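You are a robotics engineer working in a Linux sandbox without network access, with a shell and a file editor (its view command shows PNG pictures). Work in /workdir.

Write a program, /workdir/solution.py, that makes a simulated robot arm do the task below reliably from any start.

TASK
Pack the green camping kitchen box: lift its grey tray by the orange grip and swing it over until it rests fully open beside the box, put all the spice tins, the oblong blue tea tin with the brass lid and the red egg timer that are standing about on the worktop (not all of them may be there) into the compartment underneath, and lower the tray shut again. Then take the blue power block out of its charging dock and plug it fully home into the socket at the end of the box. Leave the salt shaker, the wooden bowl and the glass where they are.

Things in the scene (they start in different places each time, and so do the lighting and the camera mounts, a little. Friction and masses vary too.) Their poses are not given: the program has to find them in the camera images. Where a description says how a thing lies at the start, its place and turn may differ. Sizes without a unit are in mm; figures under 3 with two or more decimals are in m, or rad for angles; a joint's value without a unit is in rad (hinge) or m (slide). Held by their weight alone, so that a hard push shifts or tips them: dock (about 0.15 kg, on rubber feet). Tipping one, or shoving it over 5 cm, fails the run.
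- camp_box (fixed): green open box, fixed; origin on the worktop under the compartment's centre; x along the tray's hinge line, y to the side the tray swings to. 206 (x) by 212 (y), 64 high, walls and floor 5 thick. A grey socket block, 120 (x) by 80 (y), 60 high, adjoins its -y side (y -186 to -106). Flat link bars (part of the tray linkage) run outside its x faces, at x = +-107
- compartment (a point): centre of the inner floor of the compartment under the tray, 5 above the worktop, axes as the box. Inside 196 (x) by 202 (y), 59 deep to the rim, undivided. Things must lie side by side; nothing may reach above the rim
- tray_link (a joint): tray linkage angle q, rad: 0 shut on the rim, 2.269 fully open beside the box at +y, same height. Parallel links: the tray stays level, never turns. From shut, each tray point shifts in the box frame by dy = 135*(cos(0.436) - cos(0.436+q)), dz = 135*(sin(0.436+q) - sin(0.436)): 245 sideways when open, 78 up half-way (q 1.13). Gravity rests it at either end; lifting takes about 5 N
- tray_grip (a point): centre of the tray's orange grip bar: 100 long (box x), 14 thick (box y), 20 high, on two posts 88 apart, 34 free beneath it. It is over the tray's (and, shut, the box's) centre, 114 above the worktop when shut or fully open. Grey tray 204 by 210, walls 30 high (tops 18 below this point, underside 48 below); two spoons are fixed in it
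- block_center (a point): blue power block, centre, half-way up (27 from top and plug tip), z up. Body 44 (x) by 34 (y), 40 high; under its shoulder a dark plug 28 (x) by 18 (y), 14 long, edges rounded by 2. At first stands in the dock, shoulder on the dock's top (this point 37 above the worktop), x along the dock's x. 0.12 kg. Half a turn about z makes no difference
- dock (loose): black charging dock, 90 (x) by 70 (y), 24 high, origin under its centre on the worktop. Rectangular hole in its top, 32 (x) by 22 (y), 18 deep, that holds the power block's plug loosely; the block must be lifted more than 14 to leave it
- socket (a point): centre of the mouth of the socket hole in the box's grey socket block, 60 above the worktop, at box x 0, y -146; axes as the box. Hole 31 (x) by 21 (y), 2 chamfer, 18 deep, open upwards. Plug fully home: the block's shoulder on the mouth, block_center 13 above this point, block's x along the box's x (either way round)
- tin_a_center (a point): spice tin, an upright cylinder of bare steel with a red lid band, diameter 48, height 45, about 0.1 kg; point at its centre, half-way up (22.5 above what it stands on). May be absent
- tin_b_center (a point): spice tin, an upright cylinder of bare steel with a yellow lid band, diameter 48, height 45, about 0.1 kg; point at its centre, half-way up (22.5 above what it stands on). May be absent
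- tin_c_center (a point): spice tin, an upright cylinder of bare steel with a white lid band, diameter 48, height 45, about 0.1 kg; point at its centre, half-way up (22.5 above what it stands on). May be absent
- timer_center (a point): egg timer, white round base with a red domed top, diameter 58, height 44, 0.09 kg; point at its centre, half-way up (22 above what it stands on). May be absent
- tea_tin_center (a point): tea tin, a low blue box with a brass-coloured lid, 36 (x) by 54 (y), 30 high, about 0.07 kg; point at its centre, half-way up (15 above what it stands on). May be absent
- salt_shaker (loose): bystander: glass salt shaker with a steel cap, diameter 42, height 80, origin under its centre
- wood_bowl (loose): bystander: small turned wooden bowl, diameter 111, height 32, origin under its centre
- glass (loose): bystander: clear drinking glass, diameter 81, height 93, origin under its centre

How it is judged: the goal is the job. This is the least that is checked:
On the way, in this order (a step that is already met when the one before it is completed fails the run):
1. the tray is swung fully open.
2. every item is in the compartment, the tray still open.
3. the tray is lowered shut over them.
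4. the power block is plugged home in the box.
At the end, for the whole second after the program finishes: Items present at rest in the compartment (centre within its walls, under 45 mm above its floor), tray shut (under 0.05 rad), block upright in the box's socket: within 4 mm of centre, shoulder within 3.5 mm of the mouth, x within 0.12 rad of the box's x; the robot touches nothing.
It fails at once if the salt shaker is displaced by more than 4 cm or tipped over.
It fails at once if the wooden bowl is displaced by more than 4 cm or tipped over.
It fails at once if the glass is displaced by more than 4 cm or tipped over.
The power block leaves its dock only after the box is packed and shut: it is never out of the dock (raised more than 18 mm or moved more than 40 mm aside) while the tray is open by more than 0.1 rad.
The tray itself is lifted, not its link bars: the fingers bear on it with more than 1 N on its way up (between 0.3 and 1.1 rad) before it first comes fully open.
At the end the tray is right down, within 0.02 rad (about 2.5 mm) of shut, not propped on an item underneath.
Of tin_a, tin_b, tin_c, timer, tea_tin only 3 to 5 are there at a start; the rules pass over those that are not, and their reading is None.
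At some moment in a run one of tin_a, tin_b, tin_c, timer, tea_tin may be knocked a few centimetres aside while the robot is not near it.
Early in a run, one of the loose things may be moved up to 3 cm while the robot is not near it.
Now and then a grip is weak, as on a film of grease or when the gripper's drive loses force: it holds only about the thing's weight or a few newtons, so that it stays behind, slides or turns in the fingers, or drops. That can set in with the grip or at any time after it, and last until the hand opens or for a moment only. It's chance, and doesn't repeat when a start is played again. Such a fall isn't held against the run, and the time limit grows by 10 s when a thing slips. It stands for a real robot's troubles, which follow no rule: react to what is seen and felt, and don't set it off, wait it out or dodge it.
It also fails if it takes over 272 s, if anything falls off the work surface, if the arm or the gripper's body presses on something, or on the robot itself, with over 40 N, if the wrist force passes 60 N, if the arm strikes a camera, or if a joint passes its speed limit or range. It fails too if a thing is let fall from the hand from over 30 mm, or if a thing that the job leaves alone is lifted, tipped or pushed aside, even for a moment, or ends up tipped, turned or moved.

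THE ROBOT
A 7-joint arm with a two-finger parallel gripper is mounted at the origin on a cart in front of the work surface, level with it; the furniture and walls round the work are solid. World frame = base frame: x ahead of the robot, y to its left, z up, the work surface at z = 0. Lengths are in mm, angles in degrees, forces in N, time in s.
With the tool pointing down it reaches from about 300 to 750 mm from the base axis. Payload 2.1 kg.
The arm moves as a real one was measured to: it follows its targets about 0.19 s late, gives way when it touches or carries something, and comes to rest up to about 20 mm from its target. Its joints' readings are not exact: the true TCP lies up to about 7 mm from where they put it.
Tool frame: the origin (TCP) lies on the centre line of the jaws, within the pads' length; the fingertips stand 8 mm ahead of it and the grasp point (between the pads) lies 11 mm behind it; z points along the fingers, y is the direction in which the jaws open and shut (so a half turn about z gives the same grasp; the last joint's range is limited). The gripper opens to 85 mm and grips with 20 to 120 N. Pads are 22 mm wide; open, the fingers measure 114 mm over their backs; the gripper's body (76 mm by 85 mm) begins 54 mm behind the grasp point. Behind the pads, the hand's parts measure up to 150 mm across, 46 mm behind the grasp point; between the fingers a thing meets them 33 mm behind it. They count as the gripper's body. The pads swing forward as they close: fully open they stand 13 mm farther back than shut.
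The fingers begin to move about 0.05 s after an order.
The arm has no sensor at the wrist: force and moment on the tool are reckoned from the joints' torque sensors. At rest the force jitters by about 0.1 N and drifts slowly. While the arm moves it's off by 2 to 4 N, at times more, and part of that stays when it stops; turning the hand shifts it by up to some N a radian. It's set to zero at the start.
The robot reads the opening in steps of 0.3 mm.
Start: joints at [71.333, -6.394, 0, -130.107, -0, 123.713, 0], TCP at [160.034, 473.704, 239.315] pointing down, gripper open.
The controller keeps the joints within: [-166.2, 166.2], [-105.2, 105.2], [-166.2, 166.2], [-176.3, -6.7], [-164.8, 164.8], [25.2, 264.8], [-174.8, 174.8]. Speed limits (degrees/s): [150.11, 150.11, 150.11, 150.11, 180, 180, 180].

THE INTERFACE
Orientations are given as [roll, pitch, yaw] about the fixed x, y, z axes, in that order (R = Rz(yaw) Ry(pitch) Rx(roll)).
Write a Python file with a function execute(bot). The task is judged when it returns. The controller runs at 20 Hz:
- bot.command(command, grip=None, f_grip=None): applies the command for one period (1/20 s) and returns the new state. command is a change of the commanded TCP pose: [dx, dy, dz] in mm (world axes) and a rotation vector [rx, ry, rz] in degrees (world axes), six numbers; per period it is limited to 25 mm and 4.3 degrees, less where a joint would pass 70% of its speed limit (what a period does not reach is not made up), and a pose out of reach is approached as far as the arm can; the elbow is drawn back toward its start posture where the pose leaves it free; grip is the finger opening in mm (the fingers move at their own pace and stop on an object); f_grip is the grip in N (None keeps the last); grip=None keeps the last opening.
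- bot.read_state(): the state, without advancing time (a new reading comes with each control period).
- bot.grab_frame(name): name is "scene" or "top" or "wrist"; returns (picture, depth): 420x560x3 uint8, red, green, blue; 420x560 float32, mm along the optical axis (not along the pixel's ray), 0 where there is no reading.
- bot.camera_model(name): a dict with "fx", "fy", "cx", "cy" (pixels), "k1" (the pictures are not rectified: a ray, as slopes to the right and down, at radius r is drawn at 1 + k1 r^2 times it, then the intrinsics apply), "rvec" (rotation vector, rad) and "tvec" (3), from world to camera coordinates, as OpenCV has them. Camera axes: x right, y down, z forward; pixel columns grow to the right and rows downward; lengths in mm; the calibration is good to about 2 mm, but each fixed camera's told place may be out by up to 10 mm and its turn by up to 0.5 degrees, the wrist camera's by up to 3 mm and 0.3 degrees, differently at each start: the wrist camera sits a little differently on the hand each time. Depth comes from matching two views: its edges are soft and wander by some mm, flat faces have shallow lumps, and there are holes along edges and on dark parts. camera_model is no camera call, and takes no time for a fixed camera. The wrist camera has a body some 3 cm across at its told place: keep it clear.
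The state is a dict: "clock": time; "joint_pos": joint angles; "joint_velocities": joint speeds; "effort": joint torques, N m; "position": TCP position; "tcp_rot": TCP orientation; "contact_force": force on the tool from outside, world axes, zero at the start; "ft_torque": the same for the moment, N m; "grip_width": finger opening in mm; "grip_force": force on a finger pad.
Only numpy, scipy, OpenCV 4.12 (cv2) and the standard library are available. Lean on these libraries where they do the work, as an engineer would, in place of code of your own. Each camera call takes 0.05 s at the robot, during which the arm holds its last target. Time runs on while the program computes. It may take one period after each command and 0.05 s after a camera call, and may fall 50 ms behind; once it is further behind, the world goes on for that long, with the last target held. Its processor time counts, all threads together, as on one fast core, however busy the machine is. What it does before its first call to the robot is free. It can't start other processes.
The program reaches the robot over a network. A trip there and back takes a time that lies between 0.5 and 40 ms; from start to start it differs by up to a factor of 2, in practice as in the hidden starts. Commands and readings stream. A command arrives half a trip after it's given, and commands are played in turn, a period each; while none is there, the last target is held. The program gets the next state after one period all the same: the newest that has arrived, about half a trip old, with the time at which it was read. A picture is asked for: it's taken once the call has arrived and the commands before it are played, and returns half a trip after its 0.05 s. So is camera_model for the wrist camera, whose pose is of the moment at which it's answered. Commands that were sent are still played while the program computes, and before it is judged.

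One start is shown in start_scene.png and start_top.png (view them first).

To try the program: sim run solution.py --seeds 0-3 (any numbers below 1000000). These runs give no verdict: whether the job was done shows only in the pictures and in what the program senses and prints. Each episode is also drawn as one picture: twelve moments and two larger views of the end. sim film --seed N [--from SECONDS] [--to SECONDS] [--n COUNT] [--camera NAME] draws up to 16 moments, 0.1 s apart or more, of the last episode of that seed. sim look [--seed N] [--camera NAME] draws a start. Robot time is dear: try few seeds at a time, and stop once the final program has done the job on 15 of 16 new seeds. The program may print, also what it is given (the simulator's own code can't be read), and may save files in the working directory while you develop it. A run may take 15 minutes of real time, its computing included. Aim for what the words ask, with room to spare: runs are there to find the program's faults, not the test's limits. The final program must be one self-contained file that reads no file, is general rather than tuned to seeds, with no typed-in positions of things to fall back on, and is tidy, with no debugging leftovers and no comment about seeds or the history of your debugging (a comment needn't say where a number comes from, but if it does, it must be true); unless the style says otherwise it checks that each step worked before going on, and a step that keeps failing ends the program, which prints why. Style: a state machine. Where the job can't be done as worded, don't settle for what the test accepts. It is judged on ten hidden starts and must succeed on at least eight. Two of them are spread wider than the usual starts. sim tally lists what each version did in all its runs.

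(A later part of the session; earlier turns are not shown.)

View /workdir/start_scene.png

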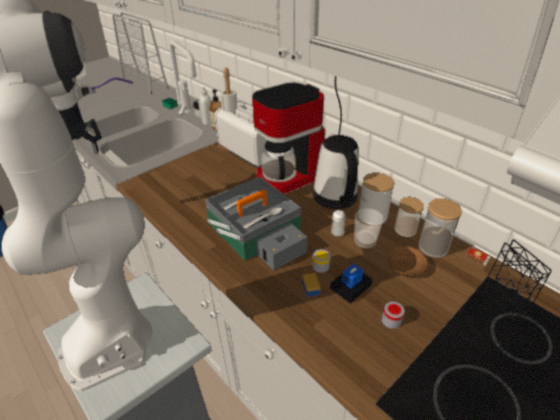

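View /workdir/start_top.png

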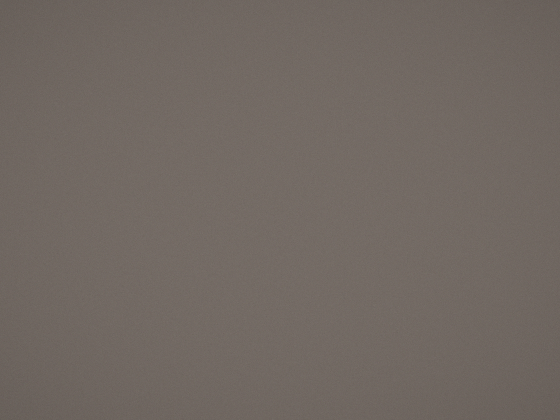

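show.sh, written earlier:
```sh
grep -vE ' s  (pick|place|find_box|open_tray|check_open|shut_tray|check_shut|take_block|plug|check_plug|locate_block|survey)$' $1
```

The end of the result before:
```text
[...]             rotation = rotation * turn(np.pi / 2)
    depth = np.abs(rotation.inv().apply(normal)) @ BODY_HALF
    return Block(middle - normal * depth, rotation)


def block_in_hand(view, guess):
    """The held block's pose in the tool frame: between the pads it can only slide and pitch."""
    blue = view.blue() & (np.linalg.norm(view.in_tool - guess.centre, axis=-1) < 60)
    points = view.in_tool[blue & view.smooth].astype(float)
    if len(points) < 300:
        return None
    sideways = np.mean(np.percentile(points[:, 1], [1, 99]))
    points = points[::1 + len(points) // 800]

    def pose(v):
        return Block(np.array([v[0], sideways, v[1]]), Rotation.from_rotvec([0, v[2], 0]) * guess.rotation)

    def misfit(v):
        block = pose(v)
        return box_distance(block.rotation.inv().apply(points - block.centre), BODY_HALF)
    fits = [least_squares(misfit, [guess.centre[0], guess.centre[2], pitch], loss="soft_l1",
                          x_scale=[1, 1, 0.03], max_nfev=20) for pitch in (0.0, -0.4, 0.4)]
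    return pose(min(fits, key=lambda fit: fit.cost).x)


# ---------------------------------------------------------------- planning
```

```bash
cd /workdir && wc -l solution.py && sed -n 1,520p solution.py
```

```bash
cd /workdir && sed -n 520,1000p solution.py
```

```bash
cd /workdir && sed -n 1000,1500p solution.py; cat show.sh; sim tally
```

```text
1412 solution.py
"""Pack the camping kitchen box and plug its power block in.

A state machine (class Job) on top of three layers:
  Arm         smooth moves, with an outer loop that trims away the arm's sag and friction
  View, maps  wrist pictures as point clouds and height maps, levelled on the worktop
  planners    grasps and set-down places that keep the hand clear of its surroundings
Lengths are in mm, angles in rad unless a name says otherwise, forces in N.
"""
from collections import Counter, deque
from dataclasses import dataclass, replace
from itertools import count, product

import cv2
import numpy as np
from scipy.optimize import least_squares
from scipy.spatial.transform import Rotation

cv2.setNumThreads(1)

# Robot
PERIOD = 0.05
OPEN = 85.0
RELEASE_SPARE = 10.0          # how much the fingers open to let go in a tight place
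TIP = 5.0                     # fingertips ahead of the TCP at the openings used on items
WRIST_HEIGHT, WRIST_RADIUS = 370.0, 70.0    # room the wrist needs over the TCP, with margin
REACH = (280.0, 780.0)
LINKS = [(0, 333, 0), (0, 0, -90), (0, 316, 90), (82.5, 0, 90),    # modified DH: a, d, alpha in degrees
         (-82.5, 384, -90), (0, 0, 90), (88, 272.4, 90)]
# How far the joints (rows) trail their targets, fitted to recorded moves: rad per direction
# of motion of each joint (columns), and seconds of lag beyond that common to all.
FRICTION = np.diag([2.5, 14, 2.5, 12, 13, 18, 19]) * 1e-3
FRICTION[[1, 3, 3, 5], [3, 1, 5, 3]] = np.array([7, 9.5, -4.5, -6]) * 1e-3
EXTRA_LAG = np.diag([-10, 35, -30, 20, 60, -25, -10]) * 1e-3
EXTRA_LAG[[1, 3, 5], [3, 1, 3]] = np.array([17, 48, -25]) * 1e-3
JOINT_SPEED = 1.4             # rad/s; moves slow down to stay under it
FORCE_LIMIT = 35.0
# The hand as boxes in the tool frame, each running on towards the wrist: middle and half size
# in x, the same in y, how much the half size in y grows with the opening, start behind the fingertips
HAND = np.array([[0, 11, 0, 15, 0.5, 0],        # pads
                 [0, 14, 0, 23, 0.5, 32],       # finger backs
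                 [0, 20, 0, 33, 0.5, 47],       # finger links
                 [0, 43, 0, 64, 0.1, 70],       # body
                 [-60, 40, 0, 40, 0, 118],      # camera
                 [18, 68, 18, 68, 0, 168]])     # flange
LEAN = 0.2                    # keeps the wrist off the appliances behind the box
SLANTS = (0.45, -0.45)        # leans that get at an item beside something tall

# Box, in its own frame
BOX_HALF = np.array([103.0, 106.0])
INNER_HALF = np.array([98.0, 101.0])
TRAY_HALF = np.array([102.0, 105.0])
BOX_FLOOR, RIM, TRAY_TOP, GRIP_TOP = 5.0, 64.0, 96.0, 124.0
LINK, LINK_ANGLE, LINK_OPEN = 135.0, 0.436, 2.269
SOCKET = np.array([0.0, -146.0, 60.0])
SOCKET_BLOCK_HALF = np.array([60.0, 40.0])
CORNER_SLOTS = np.array([[60.0, 37.0], [-60.0, 37.0], [60.0, -37.0], [-60.0, -37.0]])

FEWEST_ITEMS = 3

# Power block: half sizes of its body, and the length of the plug under it
BODY_HALF = np.array([22.0, 17.0, 20.0])
PLUG = 14.0

# Working heights of the TCP
CARRY_Z, LOOK_Z, TRAY_LOOK_Z, SURVEY_Z = 128.0, 210.0, 270.0, 330.0

# Places in easy reach from which one is chosen when a thing has to be put down on the way
SPOTS = [radius * np.array([np.cos(a), np.sin(a)]) for radius in (440, 490, 540, 590)
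         for a in np.radians(np.arange(-49, 0, 7)) if 360 < radius * np.cos(a) < 540]

# Cameras and height maps
SCENE_ERROR = 10.0            # margin for the scene camera's calibration
CELL = 2.0
MAP_ORIGIN = np.array([200.0, -660.0])
MAP_SHAPE = (330, 660)

UP = np.array([0.0, 0.0, 1.0])


class GiveUp(Exception):
    """The job can't be finished; the message says why."""


class Slipped(Exception):
    """The fingers have closed on nothing while they should hold something."""


class Blocked(Exception):
    """The hand has met an unexpected force, or can't get to its target."""


# ---------------------------------------------------------------- geometry

def wrap(angle, period=2 * np.pi):
    return (angle + period / 2) % period - period / 2


def bearing(xy):
    return np.arctan2(xy[1], xy[0])


def turn(yaw):
    return Rotation.from_rotvec(UP * yaw)


def down(yaw, lean=0.0):
    """Tool pointing down; a positive lean takes the wrist back to the camera's side."""
    return Rotation.from_euler("ZXY", [yaw, np.pi, lean])


def at(xy, z):
    return np.array([xy[0], xy[1], z], float)


def box_distance(points, half):
    """Signed distance from a box (or rectangle) centred on the origin."""
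    d = np.abs(points) - half
    return np.linalg.norm(np.maximum(d, 0), axis=-1) + np.minimum(d.max(axis=-1), 0)


def disk(radius):
    size = 2 * int(round(radius / CELL)) + 1
    return cv2.getStructuringElement(cv2.MORPH_ELLIPSE, (size, size))


def largest_blob(mask):
    blobs, labels, stats, _ = cv2.connectedComponentsWithStats(mask.astype(np.uint8))
    return labels == 1 + np.argmax(stats[1:, cv2.CC_STAT_AREA]) if blobs > 1 else mask


@dataclass
class Frame:
    """A place and a turn on the worktop."""
    xy: np.ndarray
    yaw: float

    def axes(self):
        c, s = np.cos(self.yaw), np.sin(self.yaw)
        return np.array([[c, -s], [s, c]])

    def local(self, xy):
        return (np.asarray(xy)[..., :2] - self.xy) @ self.axes()

    def world(self, xy):
        return np.asarray(xy)[..., :2] @ self.axes().T + self.xy

    def shifted(self, xy):
        return Frame(self.world(xy), self.yaw)


def bounding_rectangle(xy):
    """Frame (x along the longer side) and side lengths of the tightest rectangle."""
    centre, (a, b), degrees = cv2.minAreaRect(np.ascontiguousarray(xy, np.float32))
    yaw = np.radians(degrees) + (0 if a >= b else np.pi / 2)
    return Frame(np.array(centre), wrap(yaw, np.pi)), np.array([max(a, b), min(a, b)])


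def fit_outline(xy, half, guess):
    """The frame that lays a rectangle's outline on the points, and the share of them on it."""
    xy = xy[::1 + len(xy) // 1200]
    fit = least_squares(lambda v: box_distance(Frame(v[:2], v[2]).local(xy), half),
                        [*guess.xy, guess.yaw], loss="cauchy", f_scale=2.5,
                        x_scale=[1, 1, 0.01], max_nfev=30)
    return Frame(fit.x[:2], fit.x[2]), np.mean(np.abs(fit.fun) < 4)


def tray_shift(q):
    """Sideways and upward shift of the tray at linkage angle q."""
    return LINK * np.array([np.cos(LINK_ANGLE) - np.cos(LINK_ANGLE + q),
                            np.sin(LINK_ANGLE + q) - np.sin(LINK_ANGLE)])


TRAY_TRAVEL = tray_shift(LINK_OPEN)[0]


# ---------------------------------------------------------------- arm

def difference(a, b):
    """Shift and turn that take pose b to pose a."""
    return np.r_[a[0] - b[0], (a[1] * b[1].inv()).as_rotvec()]


def blend(a, b, share):
    """The pose that lies `share` of the way from a to b."""
    change = share * difference(b, a)
    return a[0] + change[:3], Rotation.from_rotvec(change[3:]) * a[1]


def jacobian(joints):
    """TCP shift and turn per unit turn of each joint."""
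    origin, axes, origins, hinges = np.zeros(3), np.eye(3), [], []
    for (a, d, alpha), q in zip(LINKS, joints):
        ca, sa, c, s = np.cos(np.radians(alpha)), np.sin(np.radians(alpha)), np.cos(q), np.sin(q)
        origin = origin + axes @ [a, -sa * d, ca * d]
        axes = axes @ np.array([[c, -s, 0], [s * ca, c * ca, -sa], [s * sa, c * sa, ca]])
        origins.append(origin)
        hinges.append(axes[:, 2])
    return np.r_[np.cross(hinges, origin - np.array(origins)).T, np.transpose(hinges)]


class Arm:
    """Cartesian moves in levelled coordinates, in which the worktop is truly at z = 0."""
    FREE = np.full(6, 0.08)                         # trim gains per period: x, y, z, turns
    YIELDING = np.zeros(6)

    def __init__(self, bot):
        self.bot = bot
        self.state = bot.read_state()
        self.tilt, self.floor = Rotation.identity(), 0.0    # error of the joints' readings
        self.goal = self.sent = self.expected = self.reading()
        self.pipeline = deque([self.goal] * 3)
        self.trim = np.zeros(6)
        self.directions = np.zeros(7)                       # each joint's last way of turning
        self.joint_speed = 0.0                              # of the fastest joint, as planned
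        self.opening, self.squeeze = OPEN, 40.0
        self.holding = False
        self.guarded = True

    def reading(self):
        return (np.array(self.state["position"], float),
                Rotation.from_euler("xyz", self.state["tcp_rot"], degrees=True))

    def levelled(self, pose):
        return pose[0] - UP * self.floor, self.tilt * pose[1]

    @property
    def pose(self):
        return self.levelled(self.reading())

    @property
    def target(self):
        return self.levelled(self.goal)

    @property
    def force(self):
        return np.array(self.state["contact_force"], float)

    @property
    def width(self):
        return self.state["grip_width"]

    def error(self, pose):
        return difference(pose, self.reading())

    def step(self, p, r, gains):
        """One control period towards (p, r)."""
        previous = self.goal
        self.goal = (p + UP * self.floor, self.tilt.inv() * r)
        self.pipeline.append(self.goal)
        was = self.expected
        self.expected = blend(was, self.pipeline.popleft(), 0.4)
        # Lead the joints by what friction and lag will take from them.
        motion = jacobian(np.radians(self.state["joint_pos"]))
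        inverse = np.linalg.pinv(motion)
        turning = inverse @ difference(self.goal, previous)
        self.joint_speed = np.abs(turning).max() / PERIOD
        elbow = (np.eye(7) - inverse @ motion) @ np.radians(self.state["joint_velocities"]) * PERIOD
        self.directions = np.clip(self.directions + (turning + elbow) / 0.001, -1, 1)
        lead = self.trim + motion @ (0.9 * FRICTION @ self.directions + EXTRA_LAG @ turning / PERIOD)
        wanted_p = self.goal[0] + lead[:3]
        wanted_r = Rotation.from_rotvec(lead[3:]) * self.goal[1]
        shift = wanted_p - self.sent[0]
        spin = (wanted_r * self.sent[1].inv()).as_rotvec(degrees=True)
        shift *= 24.0 / max(24.0, np.linalg.norm(shift))
        spin *= 4.2 / max(4.2, np.linalg.norm(spin))
        self.sent = (self.sent[0] + shift, Rotation.from_rotvec(spin, degrees=True) * self.sent[1])
        load = np.linalg.norm(self.force)
        self.state = self.bot.command(np.r_[shift, spin], grip=self.opening, f_grip=self.squeeze)

        bound = np.array([1, 1, 1, 0.005, 0.005, 0.005])
        speed = np.linalg.norm(self.expected[0] - was[0]) / PERIOD
        self.trim += gains / (1 + (speed / 50) ** 2) * np.clip(self.error(self.expected), -6 * bound, 6 * bound)
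        self.trim = np.clip(self.trim, -40 * bound, 40 * bound)
        if self.holding and self.width < 7:
            self.holding = False
            raise Slipped
        if self.guarded and min(load, np.linalg.norm(self.force)) > FORCE_LIMIT:
            raise Blocked

    def wait(self, seconds, gains=YIELDING):
        for _ in range(round(seconds / PERIOD)):
            self.step(*self.target, gains)

    def follow(self, path, seconds, gains=FREE, until=None):
        """Run path(0..1) with a smooth start and stop. True if `until` cut it short."""
        phase, pace = 0.0, 1.0
        while phase < 1:
            phase = min(1.0, phase + pace * PERIOD / max(seconds, 2 * PERIOD))
            self.step(*path(0.5 - 0.5 * np.cos(np.pi * phase)), gains)
            pace = np.clip(pace * JOINT_SPEED / max(self.joint_speed, 0.8 * JOINT_SPEED), 0.2, 1.0)
            if until and until():
                return True
        return False

    def move(self, p, r=None, speed=220.0, gains=FREE, until=None):
        p0, r0 = self.target
        r = r0 if r is None else r
        spin = (r * r0.inv()).as_rotvec()
        # Take the turn the way round that keeps the last joint away from its stops.
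        yaw0, yaw1 = (wrap(x.as_euler("xyz")[2] - bearing(p0)) for x in (r0, r))
        if abs(yaw1 - yaw0) > np.pi:
            spin *= 1 - 2 * np.pi / np.linalg.norm(spin)
        distance = np.linalg.norm(p - p0)
        seconds = max(distance / speed, np.sqrt(distance / 250.0), np.linalg.norm(spin) / 0.85)
        return self.follow(lambda s: (p0 + s * (p - p0), Rotation.from_rotvec(s * spin) * r0),
                           seconds, gains, until)

    def rise(self, z, speed=150.0, gains=FREE):
        p = self.target[0]
        if p[2] < z:
            self.move(at(p, z), speed=speed, gains=gains)

    def settle(self, tolerance, seconds=2.0):
        """Hold the target until the hand rests on it."""
        calm = 0
        for i in range(round(seconds / PERIOD)):
            before = self.reading()[0]
            self.step(*self.target, self.FREE)
            resting = np.linalg.norm(self.reading()[0] - before) < 0.25 * tolerance
            calm = calm + 1 if resting and not self.off_target(tolerance) else 0
            if calm >= 2:
                return
            if i == 12:
                self.catch_up()
        if self.off_target(12.0):
            raise Blocked

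    def still(self):
        """Let the hand come to rest, near its target."""
        places = deque(maxlen=3)
        for i in range(20):
            self.step(*self.target, self.FREE * (i < 3))
            places.append(self.reading()[0])
            if i >= 5 and np.linalg.norm(np.ptp(places, axis=0)) < 0.6:
                break
        self.catch_up()

    def off_target(self, tolerance):
        error = self.error(self.goal)
        return np.linalg.norm(error[:3]) > tolerance or np.linalg.norm(error[3:]) > 0.012 * tolerance

    def catch_up(self):
        """Order again what the controller has left out at a joint's limit of speed or range."""
        if self.off_target(15.0) and np.linalg.norm(self.force) < FORCE_LIMIT / 2:
            error = self.error(self.goal)
            self.sent = (self.sent[0] - error[:3], Rotation.from_rotvec(-error[3:]) * self.sent[1])
            self.wait(1.0)

    def stay(self):
        """Make the place where the hand is the target, which takes the load off a contact."""
        self.goal = self.expected = self.reading()
        self.pipeline = deque([self.goal] * 3)

    def fingers(self, opening, gains=YIELDING):
        self.opening = opening
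        widths = deque(maxlen=3)
        for i in range(40):
            self.step(*self.target, gains)
            widths.append(self.width)
            if i >= 4 and np.ptp(widths) < 0.4:
                return

    def grasp(self, squeeze, narrowest, widest):
        """Close the fingers; True if they stop at a plausible width."""
        self.squeeze = squeeze
        self.fingers(0.0)
        self.holding = narrowest < self.width < widest
        return self.holding

    def release(self, opening):
        self.holding = False
        self.fingers(min(opening, OPEN))


# ---------------------------------------------------------------- cameras

class Camera:
    """Gives points in the frame of what the camera is fixed to, whose present pose is `mount`."""

    def __init__(self, bot, name, mount=(np.zeros(3), Rotation.identity())):
        self.bot, self.name = bot, name
        m = bot.camera_model(name)
        self.matrix = np.array([[m["fx"], 0, m["cx"]], [0, m["fy"], m["cy"]], [0, 0, 1]])
        self.distortion = np.array([m["k1"], 0, 0, 0])
        pixels = np.dstack(np.meshgrid(np.arange(560.0), np.arange(420.0))).reshape(-1, 1, 2)
        slopes = cv2.undistortPoints(pixels, self.matrix, self.distortion)
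        self.rays = np.dstack([slopes.reshape(420, 560, 2), np.ones((420, 560))]).astype(np.float32)
        to_world = Rotation.from_rotvec(np.array(m["rvec"], float)).inv()
        self.rotation = mount[1].inv() * to_world
        self.eye = mount[1].inv().apply(-to_world.apply(np.array(m["tvec"], float)) - mount[0])

    def capture(self):
        picture, depth = self.bot.grab_frame(self.name)
        depth = cv2.medianBlur(np.array(depth, np.float32), 5)
        points = transform(self.rays * depth[..., None], self.rotation, self.eye)
        slope = cv2.morphologyEx(depth, cv2.MORPH_GRADIENT, np.ones((3, 3))) * self.matrix[0, 0] / 2
        return View(cv2.cvtColor(picture, cv2.COLOR_RGB2HSV), depth, points, depth > 0, slope < 5 * depth)

    def sees_through(self, view, points):
        """Which of the points the view shows to lie in empty space."""
        local = self.rotation.inv().apply(points - self.eye)
        pixels = cv2.projectPoints(local, np.zeros(3), np.zeros(3), self.matrix, self.distortion)[0][:, 0]
        framed = np.all((pixels >= 0) & (pixels < [560, 420]), axis=1) \
            & (np.linalg.norm(local[:, :2], axis=1) < local[:, 2])
        u, v = (pixels * framed[:, None]).astype(int).T
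        return framed & view.valid[v, u] & (view.depth[v, u] > local[:, 2] + 10)


def transform(points, rotation, shift):
    return cv2.transform(points, np.c_[rotation.as_matrix(), shift].astype(np.float32))


@dataclass
class View:
    hsv: np.ndarray
    depth: np.ndarray
    points: np.ndarray
    valid: np.ndarray           # has a depth and isn't part of the hand
    smooth: np.ndarray          # not on a depth edge
    in_tool: np.ndarray = None  # the points in the tool frame
    tool: tuple = None          # the tool's pose when the picture was taken

    @property
    def z(self):
        return self.points[..., 2]

    def colour(self, low, high):
        return cv2.inRange(self.hsv, low, high) > 0

    def orange(self):
        return self.colour((6, 150, 40), (30, 255, 255))

    def blue(self):
        return self.colour((98, 115, 35), (125, 255, 255))

    def wood(self):
        return self.colour((5, 60, 20), (25, 215, 255))

    def between(self, low, high):
        return self.valid & self.smooth & (self.z > low) & (self.z < high)


def fit_worktop(view):
    """Coefficients of z = a x + b y + c through the worktop, or None if too little is seen."""
    points = view.points[::4, ::4][(view.between(-20, 20) & view.wood())[::4, ::4]].astype(float)
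    for band in (8, 4, 2, 2):
        if len(points) < 600:
            return None
        design = np.c_[points[:, :2], np.ones(len(points))]
        plane = np.linalg.lstsq(design, points[:, 2], rcond=None)[0]
        points = points[np.abs(design @ plane - points[:, 2]) < band]
    return plane if np.linalg.eigvalsh(np.cov(points[:, :2].T))[0] > 20 ** 2 else None


CELLS = np.dstack(np.meshgrid(*map(np.arange, MAP_SHAPE), indexing="ij")) * CELL + MAP_ORIGIN + CELL / 2
UNSEEN = -100.0


def height_map(view):
    """Highest point in each cell. Depth edges count only on tall things, whose rims are thin."""
    points = view.points[view.valid & (view.smooth | (view.z > 68)) & (view.z > -20)]
    index = np.floor((points[:, :2] - MAP_ORIGIN) / CELL).astype(int)
    inside = np.all((index >= 0) & (index < MAP_SHAPE), axis=1)
    heights = np.full(MAP_SHAPE, UNSEEN, np.float32)
    np.maximum.at(heights.reshape(-1), index[inside] @ [MAP_SHAPE[1], 1], points[inside, 2])
    return np.where(heights == UNSEEN, cv2.medianBlur(heights, 3), heights)


def map_points(heights, mask):
    return np.c_[CELLS[mask], heights[mask]]


# ---------------------------------------------------------------- finding things

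def find_tray(view, near, yaw_guess=None):
    """The frame (y either way round unless guessed) and floor height of the tray whose grip is at `near`."""
    raised = view.between(GRIP_TOP - 10, GRIP_TOP + 25) & (np.linalg.norm(view.points[..., :2] - near, axis=-1) < 90)
    bar = view.points[largest_blob(raised)]
    if len(bar) < 400:
        return None
    guess, _ = bounding_rectangle(bar[:, :2])
    if yaw_guess is not None:
        guess.yaw = yaw_guess
    walls = view.points[view.valid & (view.z > TRAY_TOP - 10) & (view.z < TRAY_TOP + 25)]
    walls = walls[np.abs(box_distance(guess.local(walls), TRAY_HALF)) < 20]
    if len(walls) < 300:
        return None
    tray, share = fit_outline(walls[:, :2], TRAY_HALF - 1.5, guess)
    inside = view.points[view.between(RIM - 5, GRIP_TOP)][::5]
    inside = inside[box_distance(tray.local(inside), TRAY_HALF) < -10]
    return (tray, float(np.median(inside[:, 2]))) if share > 0.5 else None


def socket_top(view, box):
    """Points on the top face of the socket block."""
    points = view.points[view.between(SOCKET[2] - 3, SOCKET[2] + 3)]
    return points[box_distance(box.local(points) - SOCKET[:2], SOCKET_BLOCK_HALF) < 12]


def find_socket(view, box):
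    """The socket's place, from the outline of its block and of its hole."""
    guess = box.shifted(SOCKET[:2])
    local = guess.local(view.points)
    top = view.valid & (np.abs(view.z - SOCKET[2]) < 5) & (box_distance(local, SOCKET_BLOCK_HALF) < 12)
    hole = view.between(SOCKET[2] - 22, SOCKET[2] - 5) & (box_distance(local, np.array([15.5, 10.5])) < 9)
    if top.sum() < 3000 or hole.sum() < 100:
        return None
    edges = local[top & ~cv2.erode(top.astype(np.uint8), np.ones((3, 3))).astype(bool)]
    edges = edges[(edges[:, 1] < 28) & (box_distance(edges, np.array([15.5, 10.5])) < 9)]

    def misfit(shift):
        return box_distance(edges - shift, np.array([16.0, 11.0]))
    shift = least_squares(misfit, np.median(local[hole], axis=0).astype(float), loss="cauchy").x
    return guess.shifted(shift)


def find_rim(view, box):
    rim = view.points[view.valid & (view.z > RIM - 12) & (view.z < RIM + 4)]
    local = box.local(rim)
    beside_socket = (local[:, 1] < -BOX_HALF[1]) & (np.abs(local[:, 0]) < SOCKET_BLOCK_HALF[0] + 8)
```

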